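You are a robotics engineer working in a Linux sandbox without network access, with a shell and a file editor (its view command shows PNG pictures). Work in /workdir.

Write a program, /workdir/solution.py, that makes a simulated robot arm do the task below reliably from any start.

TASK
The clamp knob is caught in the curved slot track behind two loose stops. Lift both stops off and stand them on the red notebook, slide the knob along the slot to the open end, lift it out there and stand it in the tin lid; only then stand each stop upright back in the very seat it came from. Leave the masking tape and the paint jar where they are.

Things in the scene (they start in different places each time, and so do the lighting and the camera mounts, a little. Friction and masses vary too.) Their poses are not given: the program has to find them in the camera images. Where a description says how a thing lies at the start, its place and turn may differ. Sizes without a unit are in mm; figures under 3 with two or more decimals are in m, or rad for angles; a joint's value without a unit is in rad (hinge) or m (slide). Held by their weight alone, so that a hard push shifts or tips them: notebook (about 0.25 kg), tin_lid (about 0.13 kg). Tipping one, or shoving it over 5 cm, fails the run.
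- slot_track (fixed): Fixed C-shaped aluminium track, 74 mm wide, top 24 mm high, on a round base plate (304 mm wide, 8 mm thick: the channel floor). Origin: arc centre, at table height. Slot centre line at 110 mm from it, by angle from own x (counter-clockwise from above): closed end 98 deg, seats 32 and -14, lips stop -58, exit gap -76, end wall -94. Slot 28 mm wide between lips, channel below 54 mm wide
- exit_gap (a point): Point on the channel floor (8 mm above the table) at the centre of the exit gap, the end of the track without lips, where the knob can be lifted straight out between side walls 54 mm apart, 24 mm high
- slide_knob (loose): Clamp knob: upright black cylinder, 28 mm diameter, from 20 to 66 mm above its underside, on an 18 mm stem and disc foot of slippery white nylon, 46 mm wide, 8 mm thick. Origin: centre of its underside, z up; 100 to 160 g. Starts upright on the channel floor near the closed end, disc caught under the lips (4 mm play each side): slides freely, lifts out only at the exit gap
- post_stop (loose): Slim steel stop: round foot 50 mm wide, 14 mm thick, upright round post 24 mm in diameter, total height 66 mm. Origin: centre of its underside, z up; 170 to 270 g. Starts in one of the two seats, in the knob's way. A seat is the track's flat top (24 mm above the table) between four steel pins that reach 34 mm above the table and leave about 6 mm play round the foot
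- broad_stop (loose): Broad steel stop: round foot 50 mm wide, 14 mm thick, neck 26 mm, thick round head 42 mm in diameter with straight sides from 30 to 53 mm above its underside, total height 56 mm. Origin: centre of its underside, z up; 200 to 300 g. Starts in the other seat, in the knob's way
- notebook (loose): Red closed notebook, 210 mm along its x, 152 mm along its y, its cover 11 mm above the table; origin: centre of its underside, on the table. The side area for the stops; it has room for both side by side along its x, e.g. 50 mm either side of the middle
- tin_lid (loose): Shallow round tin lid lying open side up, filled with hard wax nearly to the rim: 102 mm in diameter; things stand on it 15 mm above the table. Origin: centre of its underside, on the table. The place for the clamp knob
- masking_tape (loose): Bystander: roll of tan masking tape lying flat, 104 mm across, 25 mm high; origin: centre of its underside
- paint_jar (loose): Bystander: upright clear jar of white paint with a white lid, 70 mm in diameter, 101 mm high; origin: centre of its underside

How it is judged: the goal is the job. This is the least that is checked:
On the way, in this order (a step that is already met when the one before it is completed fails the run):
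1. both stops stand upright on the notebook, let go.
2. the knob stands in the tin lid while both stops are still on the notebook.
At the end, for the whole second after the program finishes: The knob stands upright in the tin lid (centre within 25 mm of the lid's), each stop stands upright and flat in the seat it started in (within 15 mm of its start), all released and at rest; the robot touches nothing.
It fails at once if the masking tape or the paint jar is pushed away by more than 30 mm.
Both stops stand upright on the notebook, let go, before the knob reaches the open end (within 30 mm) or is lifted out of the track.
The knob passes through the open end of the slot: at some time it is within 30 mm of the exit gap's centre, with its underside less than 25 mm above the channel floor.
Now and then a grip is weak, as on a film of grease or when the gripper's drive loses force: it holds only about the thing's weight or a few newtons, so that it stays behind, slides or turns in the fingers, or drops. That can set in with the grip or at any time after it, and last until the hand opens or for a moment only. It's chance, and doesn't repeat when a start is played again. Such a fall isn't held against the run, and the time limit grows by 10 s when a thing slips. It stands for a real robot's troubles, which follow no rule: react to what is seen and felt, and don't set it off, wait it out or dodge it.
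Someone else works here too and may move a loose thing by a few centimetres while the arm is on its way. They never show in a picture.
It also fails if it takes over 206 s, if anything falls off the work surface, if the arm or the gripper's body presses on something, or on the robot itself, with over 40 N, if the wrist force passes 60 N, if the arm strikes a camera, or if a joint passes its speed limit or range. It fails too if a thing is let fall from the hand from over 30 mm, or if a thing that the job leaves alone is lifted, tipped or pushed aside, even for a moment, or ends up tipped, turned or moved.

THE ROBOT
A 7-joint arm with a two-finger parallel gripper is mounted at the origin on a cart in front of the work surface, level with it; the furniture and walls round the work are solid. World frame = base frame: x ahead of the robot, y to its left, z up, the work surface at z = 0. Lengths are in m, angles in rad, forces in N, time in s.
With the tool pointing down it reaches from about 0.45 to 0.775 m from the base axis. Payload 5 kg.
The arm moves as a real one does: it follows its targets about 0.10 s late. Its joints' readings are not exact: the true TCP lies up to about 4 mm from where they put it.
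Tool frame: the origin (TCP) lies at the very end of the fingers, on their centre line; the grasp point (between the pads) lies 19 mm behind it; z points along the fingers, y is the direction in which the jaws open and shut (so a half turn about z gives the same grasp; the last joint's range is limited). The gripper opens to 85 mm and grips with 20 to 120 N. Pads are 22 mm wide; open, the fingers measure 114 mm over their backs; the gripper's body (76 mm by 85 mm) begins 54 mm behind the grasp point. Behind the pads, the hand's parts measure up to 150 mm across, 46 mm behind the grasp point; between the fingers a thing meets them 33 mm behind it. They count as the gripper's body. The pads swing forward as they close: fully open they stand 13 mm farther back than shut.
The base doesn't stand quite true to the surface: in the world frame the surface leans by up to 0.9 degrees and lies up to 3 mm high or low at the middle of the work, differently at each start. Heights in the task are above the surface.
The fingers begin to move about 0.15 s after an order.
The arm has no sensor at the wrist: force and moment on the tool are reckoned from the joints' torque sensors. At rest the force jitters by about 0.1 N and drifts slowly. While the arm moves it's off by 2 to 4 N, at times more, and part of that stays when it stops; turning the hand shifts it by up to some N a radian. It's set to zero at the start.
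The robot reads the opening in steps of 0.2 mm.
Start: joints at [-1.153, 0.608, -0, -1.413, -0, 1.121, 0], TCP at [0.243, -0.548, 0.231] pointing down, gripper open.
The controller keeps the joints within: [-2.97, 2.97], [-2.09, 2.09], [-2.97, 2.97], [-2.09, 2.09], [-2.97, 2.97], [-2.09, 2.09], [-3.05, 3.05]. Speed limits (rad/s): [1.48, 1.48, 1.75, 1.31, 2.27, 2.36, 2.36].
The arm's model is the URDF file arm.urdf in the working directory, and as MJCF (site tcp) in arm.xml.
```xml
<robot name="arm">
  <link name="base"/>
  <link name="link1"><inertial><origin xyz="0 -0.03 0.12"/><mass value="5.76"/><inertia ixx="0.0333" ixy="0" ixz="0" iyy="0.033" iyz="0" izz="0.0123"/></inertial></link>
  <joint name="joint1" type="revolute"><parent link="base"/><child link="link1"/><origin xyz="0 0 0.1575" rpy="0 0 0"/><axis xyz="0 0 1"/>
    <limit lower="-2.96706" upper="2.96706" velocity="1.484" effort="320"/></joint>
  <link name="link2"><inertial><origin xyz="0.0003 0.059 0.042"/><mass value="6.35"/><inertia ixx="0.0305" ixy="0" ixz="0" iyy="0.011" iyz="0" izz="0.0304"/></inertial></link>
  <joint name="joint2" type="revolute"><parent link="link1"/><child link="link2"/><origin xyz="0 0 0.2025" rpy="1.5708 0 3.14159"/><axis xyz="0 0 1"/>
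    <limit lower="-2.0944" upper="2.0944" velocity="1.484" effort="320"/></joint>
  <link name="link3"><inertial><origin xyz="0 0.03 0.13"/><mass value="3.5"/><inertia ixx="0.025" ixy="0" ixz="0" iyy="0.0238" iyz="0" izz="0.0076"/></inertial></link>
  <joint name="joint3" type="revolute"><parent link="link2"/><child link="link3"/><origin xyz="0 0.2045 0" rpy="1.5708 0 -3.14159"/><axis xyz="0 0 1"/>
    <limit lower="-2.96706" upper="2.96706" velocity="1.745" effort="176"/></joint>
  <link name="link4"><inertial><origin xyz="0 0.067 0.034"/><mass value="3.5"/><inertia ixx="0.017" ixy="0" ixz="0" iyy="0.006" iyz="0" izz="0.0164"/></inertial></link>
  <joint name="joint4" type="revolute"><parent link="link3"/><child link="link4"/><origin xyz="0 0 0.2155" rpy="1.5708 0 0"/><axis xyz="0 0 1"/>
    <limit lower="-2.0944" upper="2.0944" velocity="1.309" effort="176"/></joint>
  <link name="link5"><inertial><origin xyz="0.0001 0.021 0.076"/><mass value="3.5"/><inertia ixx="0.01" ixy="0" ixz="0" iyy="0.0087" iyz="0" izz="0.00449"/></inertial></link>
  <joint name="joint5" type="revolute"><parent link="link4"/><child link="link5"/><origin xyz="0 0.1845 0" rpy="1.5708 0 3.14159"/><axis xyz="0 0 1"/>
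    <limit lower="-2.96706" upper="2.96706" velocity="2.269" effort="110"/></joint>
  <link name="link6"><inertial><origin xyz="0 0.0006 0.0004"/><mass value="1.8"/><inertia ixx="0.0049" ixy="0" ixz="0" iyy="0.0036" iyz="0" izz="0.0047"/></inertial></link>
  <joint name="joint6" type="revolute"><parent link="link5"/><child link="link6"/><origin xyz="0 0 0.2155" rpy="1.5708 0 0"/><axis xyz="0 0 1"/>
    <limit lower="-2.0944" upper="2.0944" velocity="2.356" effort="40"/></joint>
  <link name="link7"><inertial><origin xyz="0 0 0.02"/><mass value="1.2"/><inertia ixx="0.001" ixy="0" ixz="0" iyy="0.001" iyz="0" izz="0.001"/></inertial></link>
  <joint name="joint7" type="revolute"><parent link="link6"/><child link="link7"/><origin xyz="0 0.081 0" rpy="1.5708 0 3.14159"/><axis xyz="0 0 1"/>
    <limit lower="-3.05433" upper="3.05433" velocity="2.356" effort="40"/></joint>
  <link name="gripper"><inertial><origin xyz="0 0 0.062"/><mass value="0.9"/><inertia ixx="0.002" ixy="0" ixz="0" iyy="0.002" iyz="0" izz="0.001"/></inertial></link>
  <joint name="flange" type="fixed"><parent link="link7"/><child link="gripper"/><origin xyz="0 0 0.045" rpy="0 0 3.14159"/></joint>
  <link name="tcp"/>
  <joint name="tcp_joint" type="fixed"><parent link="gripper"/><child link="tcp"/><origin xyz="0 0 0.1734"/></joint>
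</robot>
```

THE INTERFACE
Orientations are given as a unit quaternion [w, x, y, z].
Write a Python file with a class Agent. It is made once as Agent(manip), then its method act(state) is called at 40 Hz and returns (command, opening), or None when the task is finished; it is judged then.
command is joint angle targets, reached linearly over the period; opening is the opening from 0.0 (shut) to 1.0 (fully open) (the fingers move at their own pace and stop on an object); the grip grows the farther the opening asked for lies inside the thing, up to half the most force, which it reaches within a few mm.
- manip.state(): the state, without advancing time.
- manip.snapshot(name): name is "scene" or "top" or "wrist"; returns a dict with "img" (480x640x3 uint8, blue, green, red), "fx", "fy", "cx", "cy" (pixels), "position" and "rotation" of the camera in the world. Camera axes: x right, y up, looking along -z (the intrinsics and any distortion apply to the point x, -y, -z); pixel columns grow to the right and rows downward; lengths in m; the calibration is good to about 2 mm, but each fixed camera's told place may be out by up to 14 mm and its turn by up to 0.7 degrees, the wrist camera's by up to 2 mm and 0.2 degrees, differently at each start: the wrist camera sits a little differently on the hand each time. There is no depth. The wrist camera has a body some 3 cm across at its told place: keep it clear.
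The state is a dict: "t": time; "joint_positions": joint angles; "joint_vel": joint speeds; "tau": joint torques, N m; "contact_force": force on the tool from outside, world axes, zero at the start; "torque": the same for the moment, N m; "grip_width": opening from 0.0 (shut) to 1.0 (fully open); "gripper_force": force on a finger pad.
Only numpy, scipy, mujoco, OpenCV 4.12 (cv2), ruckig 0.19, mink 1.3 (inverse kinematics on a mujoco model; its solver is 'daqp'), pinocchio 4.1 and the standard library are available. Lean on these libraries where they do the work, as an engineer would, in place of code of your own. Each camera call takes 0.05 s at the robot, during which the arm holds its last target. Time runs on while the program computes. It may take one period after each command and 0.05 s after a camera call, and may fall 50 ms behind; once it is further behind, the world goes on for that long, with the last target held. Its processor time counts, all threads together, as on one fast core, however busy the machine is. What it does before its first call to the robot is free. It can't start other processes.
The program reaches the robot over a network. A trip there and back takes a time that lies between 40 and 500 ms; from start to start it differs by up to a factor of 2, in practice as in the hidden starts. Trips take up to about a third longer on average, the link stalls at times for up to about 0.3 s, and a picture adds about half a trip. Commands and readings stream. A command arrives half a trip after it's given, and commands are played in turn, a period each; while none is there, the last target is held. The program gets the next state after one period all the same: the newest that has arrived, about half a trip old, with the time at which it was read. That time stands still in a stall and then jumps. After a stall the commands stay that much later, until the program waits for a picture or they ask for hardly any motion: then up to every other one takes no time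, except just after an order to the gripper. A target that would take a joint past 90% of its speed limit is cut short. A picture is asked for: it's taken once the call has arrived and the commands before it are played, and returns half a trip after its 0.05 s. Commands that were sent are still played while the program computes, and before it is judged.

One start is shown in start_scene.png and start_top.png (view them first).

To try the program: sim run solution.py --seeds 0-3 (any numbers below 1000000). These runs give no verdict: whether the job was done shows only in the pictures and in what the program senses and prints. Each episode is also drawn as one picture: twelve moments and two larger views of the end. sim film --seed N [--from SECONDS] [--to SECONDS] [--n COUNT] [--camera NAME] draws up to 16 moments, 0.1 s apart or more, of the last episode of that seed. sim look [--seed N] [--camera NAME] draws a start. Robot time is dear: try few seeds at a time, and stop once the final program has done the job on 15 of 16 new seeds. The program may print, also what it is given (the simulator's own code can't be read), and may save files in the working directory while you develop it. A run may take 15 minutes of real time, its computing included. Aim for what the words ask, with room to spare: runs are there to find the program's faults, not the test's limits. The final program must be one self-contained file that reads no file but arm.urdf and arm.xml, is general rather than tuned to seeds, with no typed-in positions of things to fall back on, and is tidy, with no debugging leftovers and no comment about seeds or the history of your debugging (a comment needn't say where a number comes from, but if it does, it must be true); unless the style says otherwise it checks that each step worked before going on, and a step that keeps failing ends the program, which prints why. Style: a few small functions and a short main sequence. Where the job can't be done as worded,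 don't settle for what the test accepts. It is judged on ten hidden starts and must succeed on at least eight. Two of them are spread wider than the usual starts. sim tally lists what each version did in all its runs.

View /workdir/start_scene.png

View /workdir/start_top.png

```bash
cd /workdir; ls -la; cat arm.xml; sim --help; sim run --help; sim look --help; sim film --help; nproc
```

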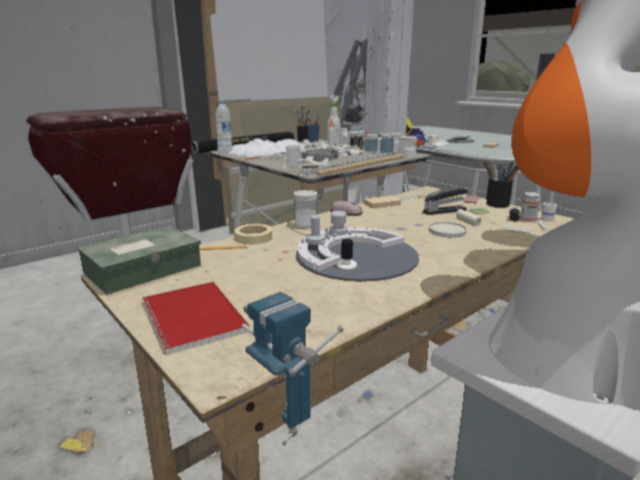

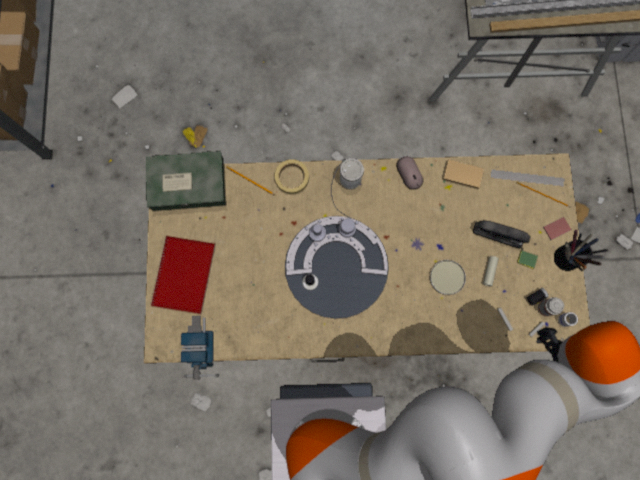

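```text
total 852
drwxr-xr-x  3 agent agent   4096 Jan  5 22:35 .
drwxr-xr-x 23 root  root    4096 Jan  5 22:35 ..
-rw-r--r--  1 agent agent   3293 Jan  1  1970 arm.urdf
-rw-r--r--  1 agent agent   2247 Jan  1  1970 arm.xml
drwxr-xr-x  2 agent agent   4096 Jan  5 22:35 pics
-rw-r--r--  1 agent agent 387908 Jan  1  1970 start_scene.png
-rw-r--r--  1 agent agent 459154 Jan  1  1970 start_top.png
<mujoco model="arm">
  <compiler angle="radian" eulerseq="XYZ"/>
  <worldbody>
    <body name="link1" pos="0 0 0.1575" euler="0 0 0">
      <joint name="joint1" axis="0 0 1" range="-2.96706 2.96706" armature="6.59"/>
      <inertial pos="0 -0.03 0.12" mass="5.76" fullinertia="0.0333 0.033 0.0123 0 0 0"/>
      <body name="link2" pos="0 0 0.2025" euler="1.5708 0 3.14159">
        <joint name="joint2" axis="0 0 1" range="-2.0944 2.0944" armature="6.58"/>
        <inertial pos="0.0003 0.059 0.042" mass="6.35" fullinertia="0.0305 0.011 0.0304 0 0 0"/>
        <body name="link3" pos="0 0.2045 0" euler="1.5708 0 -3.14159">
          <joint name="joint3" axis="0 0 1" range="-2.96706 2.96706" armature="3.12"/>
          <inertial pos="0 0.03 0.13" mass="3.5" fullinertia="0.025 0.0238 0.0076 0 0 0"/>
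          <body name="link4" pos="0 0 0.2155" euler="1.5708 0 0">
            <joint name="joint4" axis="0 0 1" range="-2.0944 2.0944" armature="3.12"/>
            <inertial pos="0 0.067 0.034" mass="3.5" fullinertia="0.017 0.006 0.0164 0 0 0"/>
            <body name="link5" pos="0 0.1845 0" euler="1.5708 0 3.14159">
              <joint name="joint5" axis="0 0 1" range="-2.96706 2.96706" armature="1.76"/>
              <inertial pos="0.0001 0.021 0.076" mass="3.5" fullinertia="0.01 0.0087 0.00449 0 0 0"/>
              <body name="link6" pos="0 0 0.2155" euler="1.5708 0 0">
                <joint name="joint6" axis="0 0 1" range="-2.0944 2.0944" armature="0.512"/>
                <inertial pos="0 0.0006 0.0004" mass="1.8" fullinertia="0.0049 0.0036 0.0047 0 0 0"/>
                <body name="link7" pos="0 0.081 0" euler="1.5708 0 3.14159">
                  <joint name="joint7" axis="0 0 1" range="-3.05433 3.05433" armature="0.504"/>
                  <inertial pos="0 0 0.02" mass="1.2" fullinertia="0.001 0.001 0.001 0 0 0"/>
                  <body name="gripper" pos="0 0 0.045" euler="0 0 3.14159">
                    <inertial pos="0 0 0.062" mass="0.9" diaginertia="0.002 0.002 0.001"/>
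                    <site name="tcp" pos="0 0 0.1734"/>
                  </body>
                </body>
              </body>
            </body>
          </body>
        </body>
      </body>
    </body>
  </worldbody>
</mujoco>usage: sim [-h] {run,look,film,tally} ...

positional arguments:
  {run,look,film,tally}

options:
  -h, --help            show this help message and exit
usage: sim run [-h] [--seeds SEEDS] [--film] program

positional arguments:
  program

options:
  -h, --help     show this help message and exit
  --seeds SEEDS
  --film
usage: sim look [-h] [--seed SEED] [--camera CAMERA]

options:
  -h, --help       show this help message and exit
  --seed SEED
  --camera CAMERA
usage: sim film [-h] [--seed SEED] [--from START] [--to STOP] [--n N]
                [--camera CAMERA]

options:
  -h, --help       show this help message and exit
  --seed SEED
  --from START
  --to STOP
  --n N
  --camera CAMERA
4
```

```bash
cd /workdir; for s in 1 2 3 4 5 6; do sim look --seed $s --camera top; done; sim look --seed 1 --camera wrist; ls pics; sim tally
```

```text
picture: /workdir/pics/look_1.png
picture: /workdir/pics/look_2.png
picture: /workdir/pics/look_3.png
picture: /workdir/pics/look_4.png
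picture: /workdir/pics/look_5.png
picture: /workdir/pics/look_6.png
picture: /workdir/pics/look_7.png
look_1.png
look_2.png
look_3.png
look_4.png
look_5.png
look_6.png
look_7.png
no runs yet
```

```bash
cd /workdir; python3 -c "
import cv2,numpy as np
I=[cv2.imread(f'pics/look_{i}.png') for i in range(1,8)]
print([i.shape for i in I])
J=[cv2.resize(i[130:390,120:620],None,fx=1.8,fy=1.8,interpolation=cv2.INTER_CUBIC) for i in I[:6]]
cv2.imwrite('m.png',np.vstack([np.hstack(J[k:k+2]) for k in (0,2,4)]))"
```

View /workdir/m.png

View /workdir/pics/look_7.png

```text
[(480, 640, 3), (480, 640, 3), (480, 640, 3), (480, 640, 3), (480, 640, 3), (480, 640, 3), (480, 640, 3)]
```

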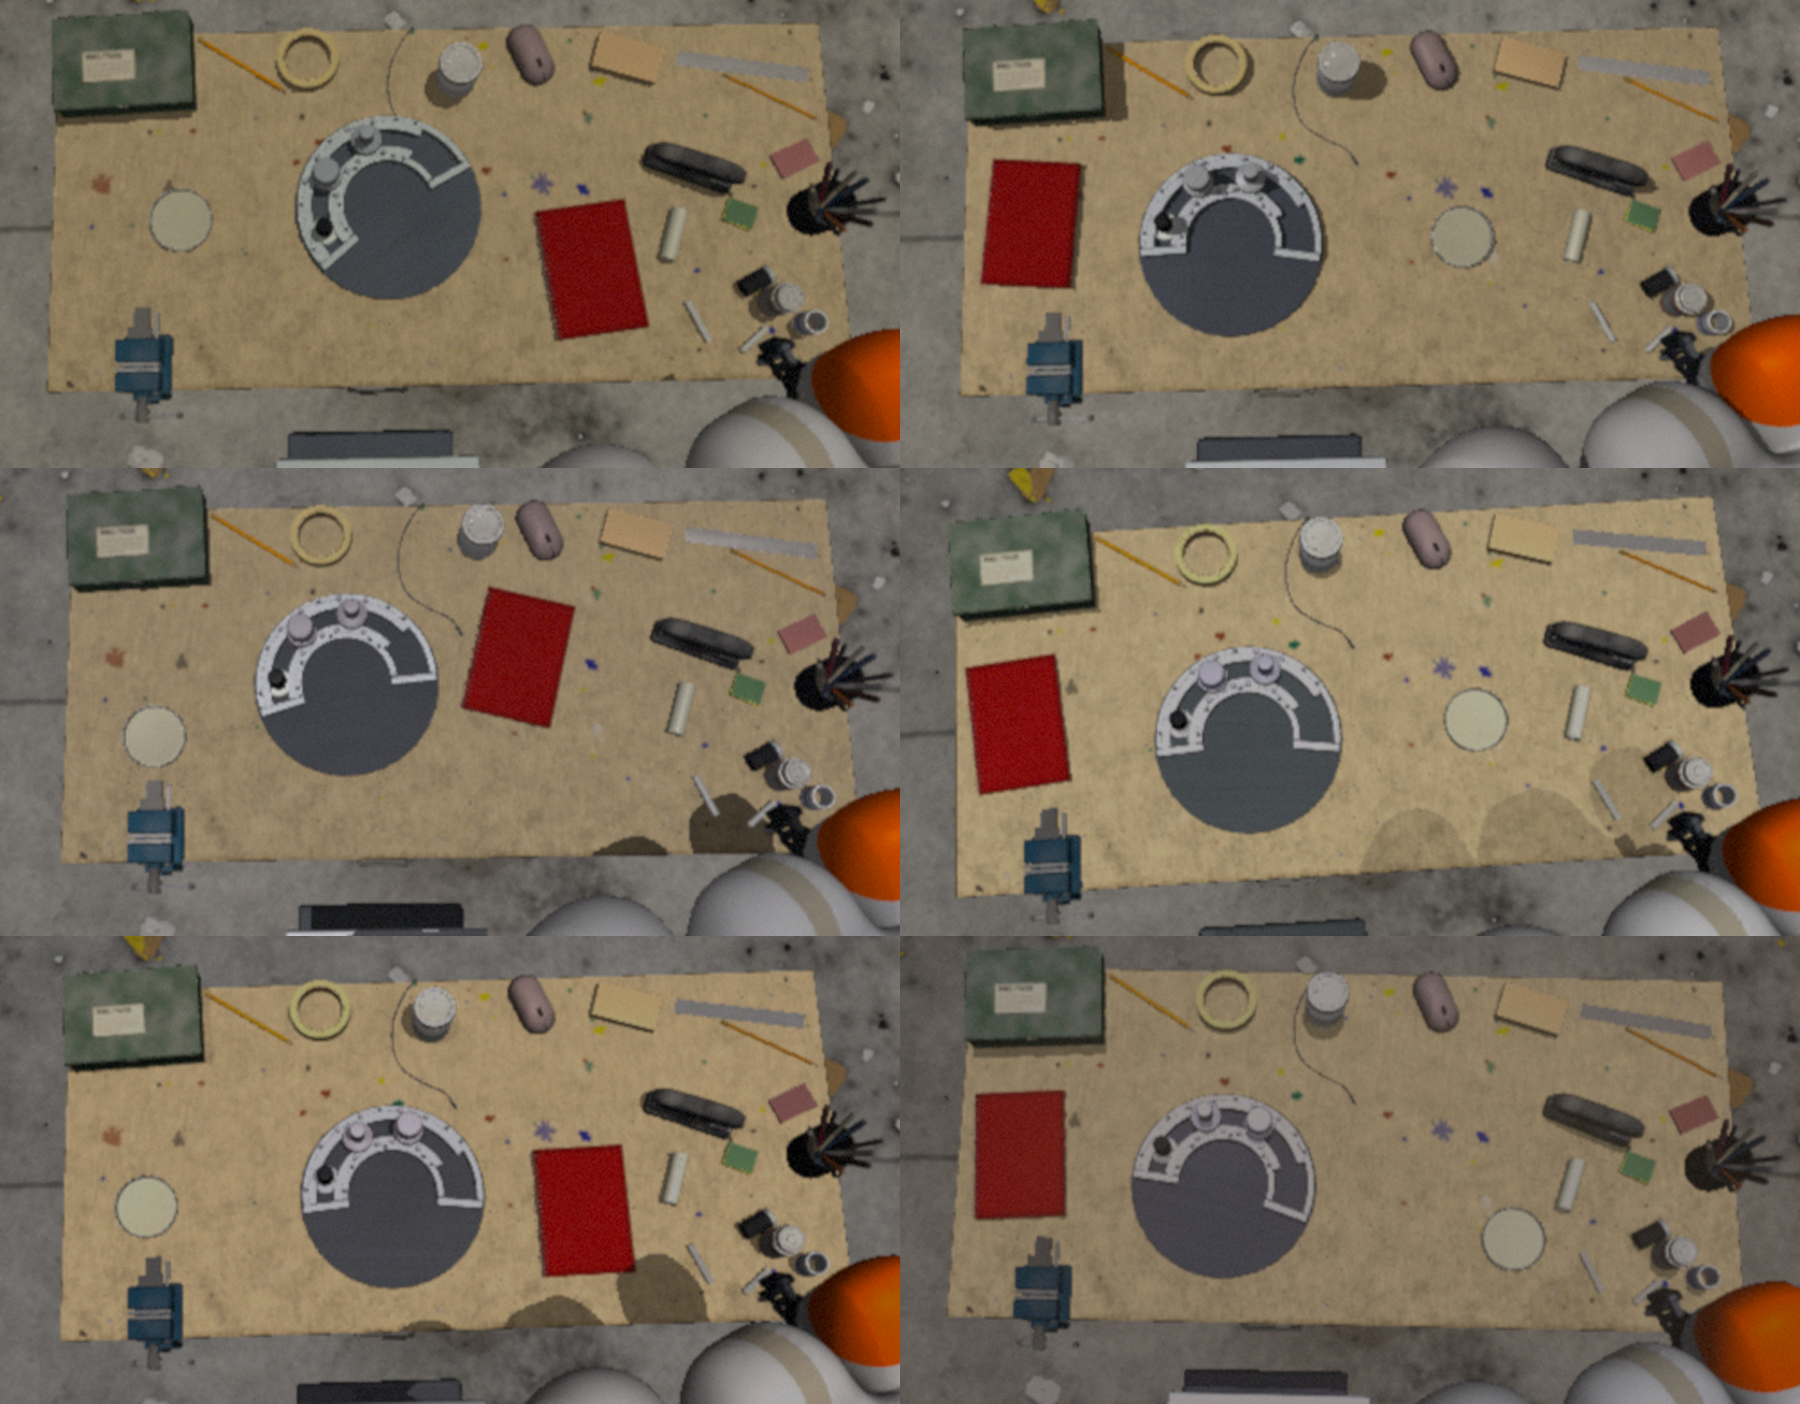

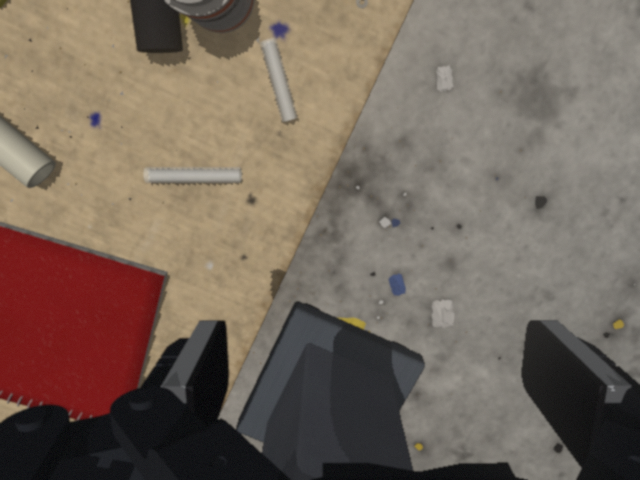

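```bash
cd /workdir; mkdir -p d; cat > probe0.py <<'E'
import numpy as np, mujoco, pickle
class Agent:
    def __init__(s,m):
        s.m=m; s.n=0
        M=mujoco.MjModel.from_xml_path('arm.xml');D=mujoco.MjData(M)
        st=m.state(); print(st)
        D.qpos[:]=st['joint_positions'];mujoco.mj_forward(M,D)
        p=D.site_xpos[0];R=D.site_xmat[0].reshape(3,3);print(p,R)
        o={}
        for n in('scene','top','wrist'):
            c=m.snapshot(n);o[n]=c;print(n,{k:v for k,v in c.items() if k!='img'},m.state()['t'])
        print(R.T@(np.array(c['position'])-p))
        try: print(R.T@np.array(c['rotation']))
        except Exception as e: print(e)
        pickle.dump(o,open('d/p0.pkl','wb'))
    def act(s,st):
        s.n+=1; print(round(st['t'],3),end=' ')
        if s.n>20: return None
        return st['joint_positions'],1.0
E
time sim run probe0.py --seeds 1; ls d pics
```

```text
seed 1: ran (2.52 s)
  peaks (forces smoothed over 0.04 s; joint_speed as a share of its limit): {'wrist_N': 0.03, 'joint_speed': 0.0}
  printed:
    {'t': 0.0, 'joint_positions': array([-1.15299915e+00,  6.07802481e-01,  1.03625556e-06, -1.41320310e+00,
            1.44473900e-06,  1.12060335e+00, -2.19229843e-06]), 'joint_vel': array([-0.00044353,  0.00012002,  0.00068801,  0.00071027,  0.00030089,
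            0.00014115,  0.0003415 ]), 'tau': array([ 6.63126639e-01, -5.79422933e+01, -8.94557775e-02,  2.39772364e+01,
           -5.79999023e-01,  1.99478412e-02,  3.79286128e-02]), 'contact_force': array([0., 0., 0.]), 'torque': array([ 0.00323495, -0.00740143,  0.00218979]), 'gripper_force': 0.0, 'grip_width': 1.0011475409836064}
    [ 0.24344256 -0.54837577  0.23131669] [[ 4.05752511e-01 -9.13982987e-01 -4.22979678e-06]
     [-9.13982986e-01 -4.05752511e-01  1.88285688e-05]
     [-1.89252422e-05 -3.77377679e-06 -1.00000000e+00]]
    scene {'fx': 463.5405777630407, 'fy': 463.5405777630407, 'cx': 313.5931785311151, 'cy': 229.01634390734847, 'position': array([-0.20291322,  0.72589658,  0.42025699]), 'rotation': array([-0.35009253, -0.24514464,  0.51879254,  0.74040099])} 0.1583
    top {'fx': 610.1098790899689, 'fy': 610.1098790899689, 'cx': 317.2044167987195, 'cy': 232.05282458595028, 'position': array([0.26409465, 0.04636933, 1.76422835]), 'rotation': array([-0.69769479, -0.06197578,  0.06061304,  0.71113082])} 0.3833
    wrist {'fx': 491.73317452679595, 'fy': 491.73317452679595, 'cx': 321.55823080732273, 'cy': 242.48548853310544, 'position': array([ 0.28506886, -0.6025864 ,  0.37373183]), 'rotation': array([-0.2061923 ,  0.02810067, -0.12915258,  0.96954355])} 0.6
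    [ 0.06643487 -0.01605017 -0.14241633]
    matmul: Input operand 1 has a mismatch in its core dimension 0, with gufunc signature (n?,k),(k,m?)->(n?,m?) (size 4 is different from 3)
    0.6 0.625 0.65 0.675 0.7 0.725 0.75 0.775 0.8 0.825 0.85 0.875 0.9 0.925 0.95 0.975 1.0 1.025 1.05 1.075 1.1 
seed 1 drawn, picture: /workdir/pics/film_1_1.png
1 run
d:
p0.pkl

pics:
film_1_1.png
look_1.png
look_2.png
look_3.png
look_4.png
look_5.png
look_6.png
look_7.png

real	0m13.686s
user	0m0.039s
sys	0m0.015s
```

```bash
cd /workdir; python3 -c "
import pickle,numpy as np
from scipy.spatial.transform import Rotation as Ro
o=pickle.load(open('d/p0.pkl','rb'))
R=np.array([[ 4.05752511e-01,-9.13982987e-01,0],[-9.13982986e-01,-4.05752511e-01,0],[0,0,-1]])
for n in o:
  Rc=Ro.from_quat(o[n]['rotation'],scalar_first=True).as_matrix()@np.diag([1,-1,-1]);print(Rc)
print(R.T@Rc)
"
```

```text
[[-6.34678648e-01 -2.64059299e-01  7.26261454e-01]
 [-7.72776136e-01  2.16579030e-01 -5.96582407e-01]
 [ 2.40130531e-04 -9.39875636e-01 -3.41516810e-01]]
[[-1.87619696e-02 -9.84791454e-01  1.72724579e-01]
 [-9.99817616e-01  1.90960819e-02  2.72749055e-04]
 [-3.56696365e-03 -1.72687960e-01 -9.84970124e-01]]
[[-0.91339017 -0.39256629 -0.10775018]
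 [-0.40708338  0.88160869  0.23884982]
 [ 0.0012291   0.26202638 -0.96505993]]
[[ 0.00145693 -0.9650601  -0.26202458]
 [ 0.99999818  0.00108397  0.00156791]
 [-0.0012291  -0.26202638  0.96505993]]
```

```bash
cd /workdir; cat > probe1.py <<'E'
import numpy as np, mujoco, pickle, cv2, mink, time
from scipy.spatial.transform import Rotation as Ro
DT=.025
def down(yaw): return Ro.from_euler('z',yaw)*Ro.from_euler('x',np.pi)
def proj(c,P):
    R=Ro.from_quat(c['rotation'],scalar_first=True).as_matrix()@np.diag([1,-1,-1])
    q=(P-c['position'])@R
    return q[...,:2]/q[...,2:]*[c['fx'],c['fy']]+[c['cx'],c['cy']]
def ortho(c,z):
    X,Y=np.meshgrid(np.arange(.3,1.0,.003),np.arange(-.65,.65,.003),indexing='ij')
    P=np.dstack([X,Y,X*0+z]);uv=proj(c,P).astype('f4')
    return cv2.remap(c['img'],uv,None,cv2.INTER_LINEAR),P
class Agent:
    def __init__(s,m):
        s.m=m; s.M=mujoco.MjModel.from_xml_path('arm.xml'); s.c=mink.Configuration(s.M)
        s.f=mink.FrameTask('tcp','site',1,.3); s.p=mink.PostureTask(s.M,[0,0,.01,0,0,0,0]); s.p.set_target(np.zeros(7))
        s.st=m.state(); s.c.update(s.st['joint_positions']); s.g=s.main(); s.o=1.; s.log=[]; s.tr=[]
    def act(s,st):
        s.st=st; s.tr.append((st,s.c.q)); return next(s.g,None)
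    def move(s,p,R):
        T=s.c.get_transform_frame_to_world('tcp','site');p0=T.translation();R0=Ro.from_matrix(T.rotation().as_matrix())
        rv=(R*R0.inv()).as_rotvec();p=np.array(p)
        cyl=lambda p:np.array([np.hypot(*p[:2]),np.arctan2(p[1],p[0]),p[2]])
        n=int(max(np.linalg.norm(p-p0)/.25,np.linalg.norm(rv)/.8,1)/DT)
        for i in range(1,n+17):
            u=min(1,i/n);u=u**3*(10-15*u+6*u*u)
            r,a,z=cyl(p0)*(1-u)+cyl(p)*u
            s.f.set_target(mink.SE3.from_rotation_and_translation(mink.SO3.from_matrix((Ro.from_rotvec(rv*u)*R0).as_matrix()),np.array([r*np.cos(a),r*np.sin(a),z])))
            for k in range(2): s.c.integrate_inplace(mink.solve_ik(s.c,[s.f,s.p],1,'daqp',1e-6),1)
            yield s.c.q,s.o
    def snap(s,n,tag):
        c=s.m.snapshot(n);c['st']=s.m.state();c['tag']=tag;c['cmd']=s.c.q;s.log.append(c);return c
    def main(s):
        c=s.snap('top','top');s.snap('scene','scene')
        I,P=ortho(c,.01);I=I.astype('f4');b,g,r=I[...,0],I[...,1],I[...,2]
        def best(m,rad,ring):
            y,x=np.mgrid[-70:71,-70:71];d=np.hypot(x,y)*.003
            k=(d<rad)/(d<rad).sum();o=(d>rad)&(d<rad+.02);k=k-ring*o/o.sum()
            S=cv2.filter2D(m.astype('f4'),-1,k);return P[np.unravel_index(S.argmax(),S.shape)]
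        tr=best(b>.92*r,.152,1);nb=best(r>2.5*g,.1,0);lid=best(np.clip((g/r-.86)*10,0,1)*(b<.9*g),.05,1)
        print(tr,nb,lid)
        for d,yaw in(([-.08,-.05,.26],0),([-.03,.08,.22],0),([.05,0,.16],0),([.1,.04,.13],0),([.1,-.03,.13],0),([.0,.1,.13],0),([.05,0,.16],1.2)):
            yield from s.move(tr*[1,1,0]+d,down(yaw)); s.snap('wrist','track')
        for tag,p in(('nb',nb),('lid',lid)):
            a=np.arctan2(p[1],p[0])
            for z in(.22,.14):
                yield from s.move([p[0]-.05*np.cos(a),p[1]-.05*np.sin(a),z],down(a)); s.snap('wrist',tag)
        pickle.dump((s.log,s.tr,tr,nb,lid),open('d/p1_%d.pkl'%(c['position'][0]*1e6),'wb'))
E
time sim run probe1.py --seeds 1-3; ls -tr d
```

```text
seed 1: ran (23.97 s)
  peaks (forces smoothed over 0.04 s; joint_speed as a share of its limit): {'wrist_N': 1.91, 'joint_speed': 0.72}
  printed:
    [ 0.534 -0.008  0.01 ] [ 0.426 -0.329  0.01 ] [0.519 0.331 0.01 ]
seed 2: ran (24.75 s)
  peaks (forces smoothed over 0.04 s; joint_speed as a share of its limit): {'wrist_N': 2.49, 'joint_speed': 0.73}; upsets: ['notebook was moved 19 mm at 17.3 s']
  printed:
    [0.51  0.085 0.01 ] [0.552 0.415 0.01 ] [ 0.507 -0.293  0.01 ]
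seed 3: ran (23.5 s)
  peaks (forces smoothed over 0.04 s; joint_speed as a share of its limit): {'wrist_N': 1.91, 'joint_speed': 0.72}; upsets: ['notebook was moved 25 mm at 1.7 s']
  printed:
    [0.543 0.043 0.01 ] [ 0.582 -0.242  0.01 ] [0.456 0.355 0.01 ]
seed 1 drawn, picture: /workdir/pics/film_4_1.png
seed 2 drawn, picture: /workdir/pics/film_4_2.png
seed 3 drawn, picture: /workdir/pics/film_4_3.png
3 run
p0.pkl
p1_223193.pkl
p1_230749.pkl
p1_264094.pkl

real	0m44.841s
user	0m0.027s
sys	0m0.020s
```

```bash
cd /workdir; cat > v.py <<'E'
import pickle,numpy as np,cv2,glob,mujoco
from scipy.spatial.transform import Rotation as Ro
np.set_printoptions(precision=4,suppress=True,linewidth=150)
M=mujoco.MjModel.from_xml_path('arm.xml');D=mujoco.MjData(M)
def fk(q):
    D.qpos[:]=q;mujoco.mj_forward(M,D);return D.site_xpos[0].copy(),D.site_xmat[0].reshape(3,3).copy()
for k,f in enumerate(sorted(glob.glob('d/p1_*'))):
    L=pickle.load(open(f,'rb'))[0]
    I=[c['img'] for c in L[1:]]
    cv2.imwrite(f'm{k}.png',np.vstack([np.hstack(I[i:i+3]) for i in range(0,12,3)]))
    for c in L[2:]:
        p,R=fk(c['st']['joint_positions']);print(R.T@(c['position']-p),(Ro.from_matrix(R).inv()*Ro.from_quat(c['rotation'],scalar_first=True)).as_rotvec(),p-fk(c['cmd'])[0],c['st']['contact_force'],c['fx'],c['cx'])
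E
python3 v.py
```

View /workdir/m0.png

View /workdir/m2.png

```text
[ 0.0664 -0.016  -0.1424] [2.0806 2.0779 0.2758] [0. 0. 0.] [-0.8091 -2.6891 -1.2359] 491.73317452679595 321.55823080732273
[ 0.0664 -0.016  -0.1424] [2.0806 2.0779 0.2758] [-0.  0. -0.] [-3.3163 -1.9473  0.0704] 491.73317452679595 321.55823080732273
[ 0.0664 -0.0161 -0.1424] [2.0806 2.0779 0.2757] [-0.  0. -0.] [-2.3673  2.0031 -0.0607] 491.73317452679595 321.55823080732273
[ 0.0664 -0.0161 -0.1424] [2.0806 2.0779 0.2758] [-0.  0. -0.] [-1.9389 -1.273  -0.4474] 491.73317452679595 321.55823080732273
[ 0.0664 -0.0161 -0.1424] [2.0806 2.0779 0.2757] [-0.  0. -0.] [-2.6113  1.0277 -1.2346] 491.73317452679595 321.55823080732273
[ 0.0664 -0.0161 -0.1424] [2.0806 2.0779 0.2758] [ 0. -0. -0.] [-0.6663 -0.8903 -0.7874] 491.73317452679595 321.55823080732273
[ 0.0664 -0.016  -0.1424] [2.0806 2.0779 0.2758] [-0.  0.  0.] [-2.943  -0.1025 -2.7235] 491.73317452679595 321.55823080732273
[ 0.0664 -0.0161 -0.1424] [2.0806 2.0779 0.2757] [-0.  0.  0.] [ 0.5481  1.0164 -1.5132] 491.73317452679595 321.55823080732273
[ 0.0664 -0.0161 -0.1424] [2.0806 2.0779 0.2758] [-0. -0.  0.] [-0.3342  0.6949  0.8265] 491.73317452679595 321.55823080732273
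[ 0.0664 -0.0161 -0.1424] [2.0806 2.0779 0.2758] [ 0. -0. -0.] [-2.1477 -1.4879 -1.3595] 491.73317452679595 321.55823080732273
[ 0.0664 -0.016  -0.1424] [2.0806 2.0779 0.2758] [-0.  0.  0.] [-2.0947 -0.9016  0.6588] 491.73317452679595 321.55823080732273
[ 0.0664 -0.0161 -0.1424] [2.0806 2.0779 0.2757] [-0. -0. -0.] [ 1.4381 -0.7926  0.483 ] 491.73317452679595 321.55823080732273
[ 0.0664 -0.0161 -0.1424] [2.0806 2.0779 0.2758] [ 0. -0.  0.] [-0.1287  0.0476  0.195 ] 491.73317452679595 321.55823080732273
[ 0.0664 -0.0161 -0.1424] [2.0806 2.0779 0.2758] [-0.  0. -0.] [-0.1555  2.3094  0.2164] 491.73317452679595 321.55823080732273
[ 0.0664 -0.0161 -0.1424] [2.0806 2.0779 0.2758] [-0. -0. -0.] [-0.2999 -0.1217  0.1176] 491.73317452679595 321.55823080732273
[ 0.0664 -0.0161 -0.1424] [2.0806 2.0779 0.2758] [-0. -0.  0.] [ 0.3869  2.1874 -1.046 ] 491.73317452679595 321.55823080732273
[ 0.0664 -0.0161 -0.1424] [2.0806 2.0779 0.2758] [ 0. -0.  0.] [1.7097 0.1551 0.4727] 491.73317452679595 321.55823080732273
[ 0.0664 -0.0161 -0.1424] [2.0806 2.0779 0.2758] [0. 0. 0.] [-1.8847  3.4525 -0.9592] 491.73317452679595 321.55823080732273
[ 0.0664 -0.0161 -0.1424] [2.0806 2.0779 0.2758] [0. 0. 0.] [-0.4363  0.503   0.2934] 491.73317452679595 321.55823080732273
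[ 0.0664 -0.0161 -0.1424] [2.0806 2.0779 0.2758] [ 0. -0.  0.] [-1.4865  1.9039  1.5413] 491.73317452679595 321.55823080732273
[ 0.0664 -0.016  -0.1424] [2.0806 2.0779 0.2758] [ 0.  0. -0.] [ 1.1914  2.6605 -0.6551] 491.73317452679595 321.55823080732273
[ 0.0664 -0.016  -0.1424] [2.0806 2.0779 0.2758] [0. 0. 0.] [0.2256 0.8293 2.0615] 491.73317452679595 321.55823080732273
[ 0.0664 -0.0161 -0.1424] [2.0806 2.0779 0.2758] [ 0. -0.  0.] [ 1.747   4.6656 -0.7956] 491.73317452679595 321.55823080732273
[ 0.0664 -0.0161 -0.1424] [2.0806 2.0779 0.2758] [ 0. -0.  0.] [ 0.6695  4.4426 -0.3395] 491.73317452679595 321.55823080732273
[ 0.0664 -0.0161 -0.1424] [2.0806 2.0779 0.2758] [ 0. -0.  0.] [-0.0362  6.6289  0.5887] 491.73317452679595 321.55823080732273
[ 0.0664 -0.0161 -0.1424] [2.0806 2.0779 0.2758] [ 0. -0. -0.] [0.5136 4.762  0.9507] 491.73317452679595 321.55823080732273
[ 0.0664 -0.016  -0.1424] [2.0806 2.0779 0.2758] [0. 0. 0.] [2.4829 6.1517 0.463 ] 491.73317452679595 321.55823080732273
[ 0.0664 -0.016  -0.1424] [2.0806 2.0779 0.2758] [-0.  0.  0.] [4.3108 4.3062 0.1733] 491.73317452679595 321.55823080732273
[ 0.0664 -0.0161 -0.1424] [2.0806 2.0779 0.2758] [ 0.  0. -0.] [-1.8444  9.9958 -0.4977] 491.73317452679595 321.55823080732273
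[ 0.0664 -0.0161 -0.1424] [2.0806 2.0779 0.2758] [ 0. -0.  0.] [ 1.5287  3.6487 -0.8731] 491.73317452679595 321.55823080732273
[ 0.0664 -0.0161 -0.1424] [2.0806 2.0779 0.2758] [-0. -0.  0.] [2.2146 2.5426 1.1574] 491.73317452679595 321.55823080732273
[ 0.0664 -0.0161 -0.1424] [2.0806 2.0779 0.2758] [ 0. -0.  0.] [2.1998 5.3416 0.1688] 491.73317452679595 321.55823080732273
[ 0.0664 -0.0161 -0.1424] [2.0806 2.0779 0.2758] [ 0. -0. -0.] [1.107  7.4862 1.4813] 491.73317452679595 321.55823080732273
```

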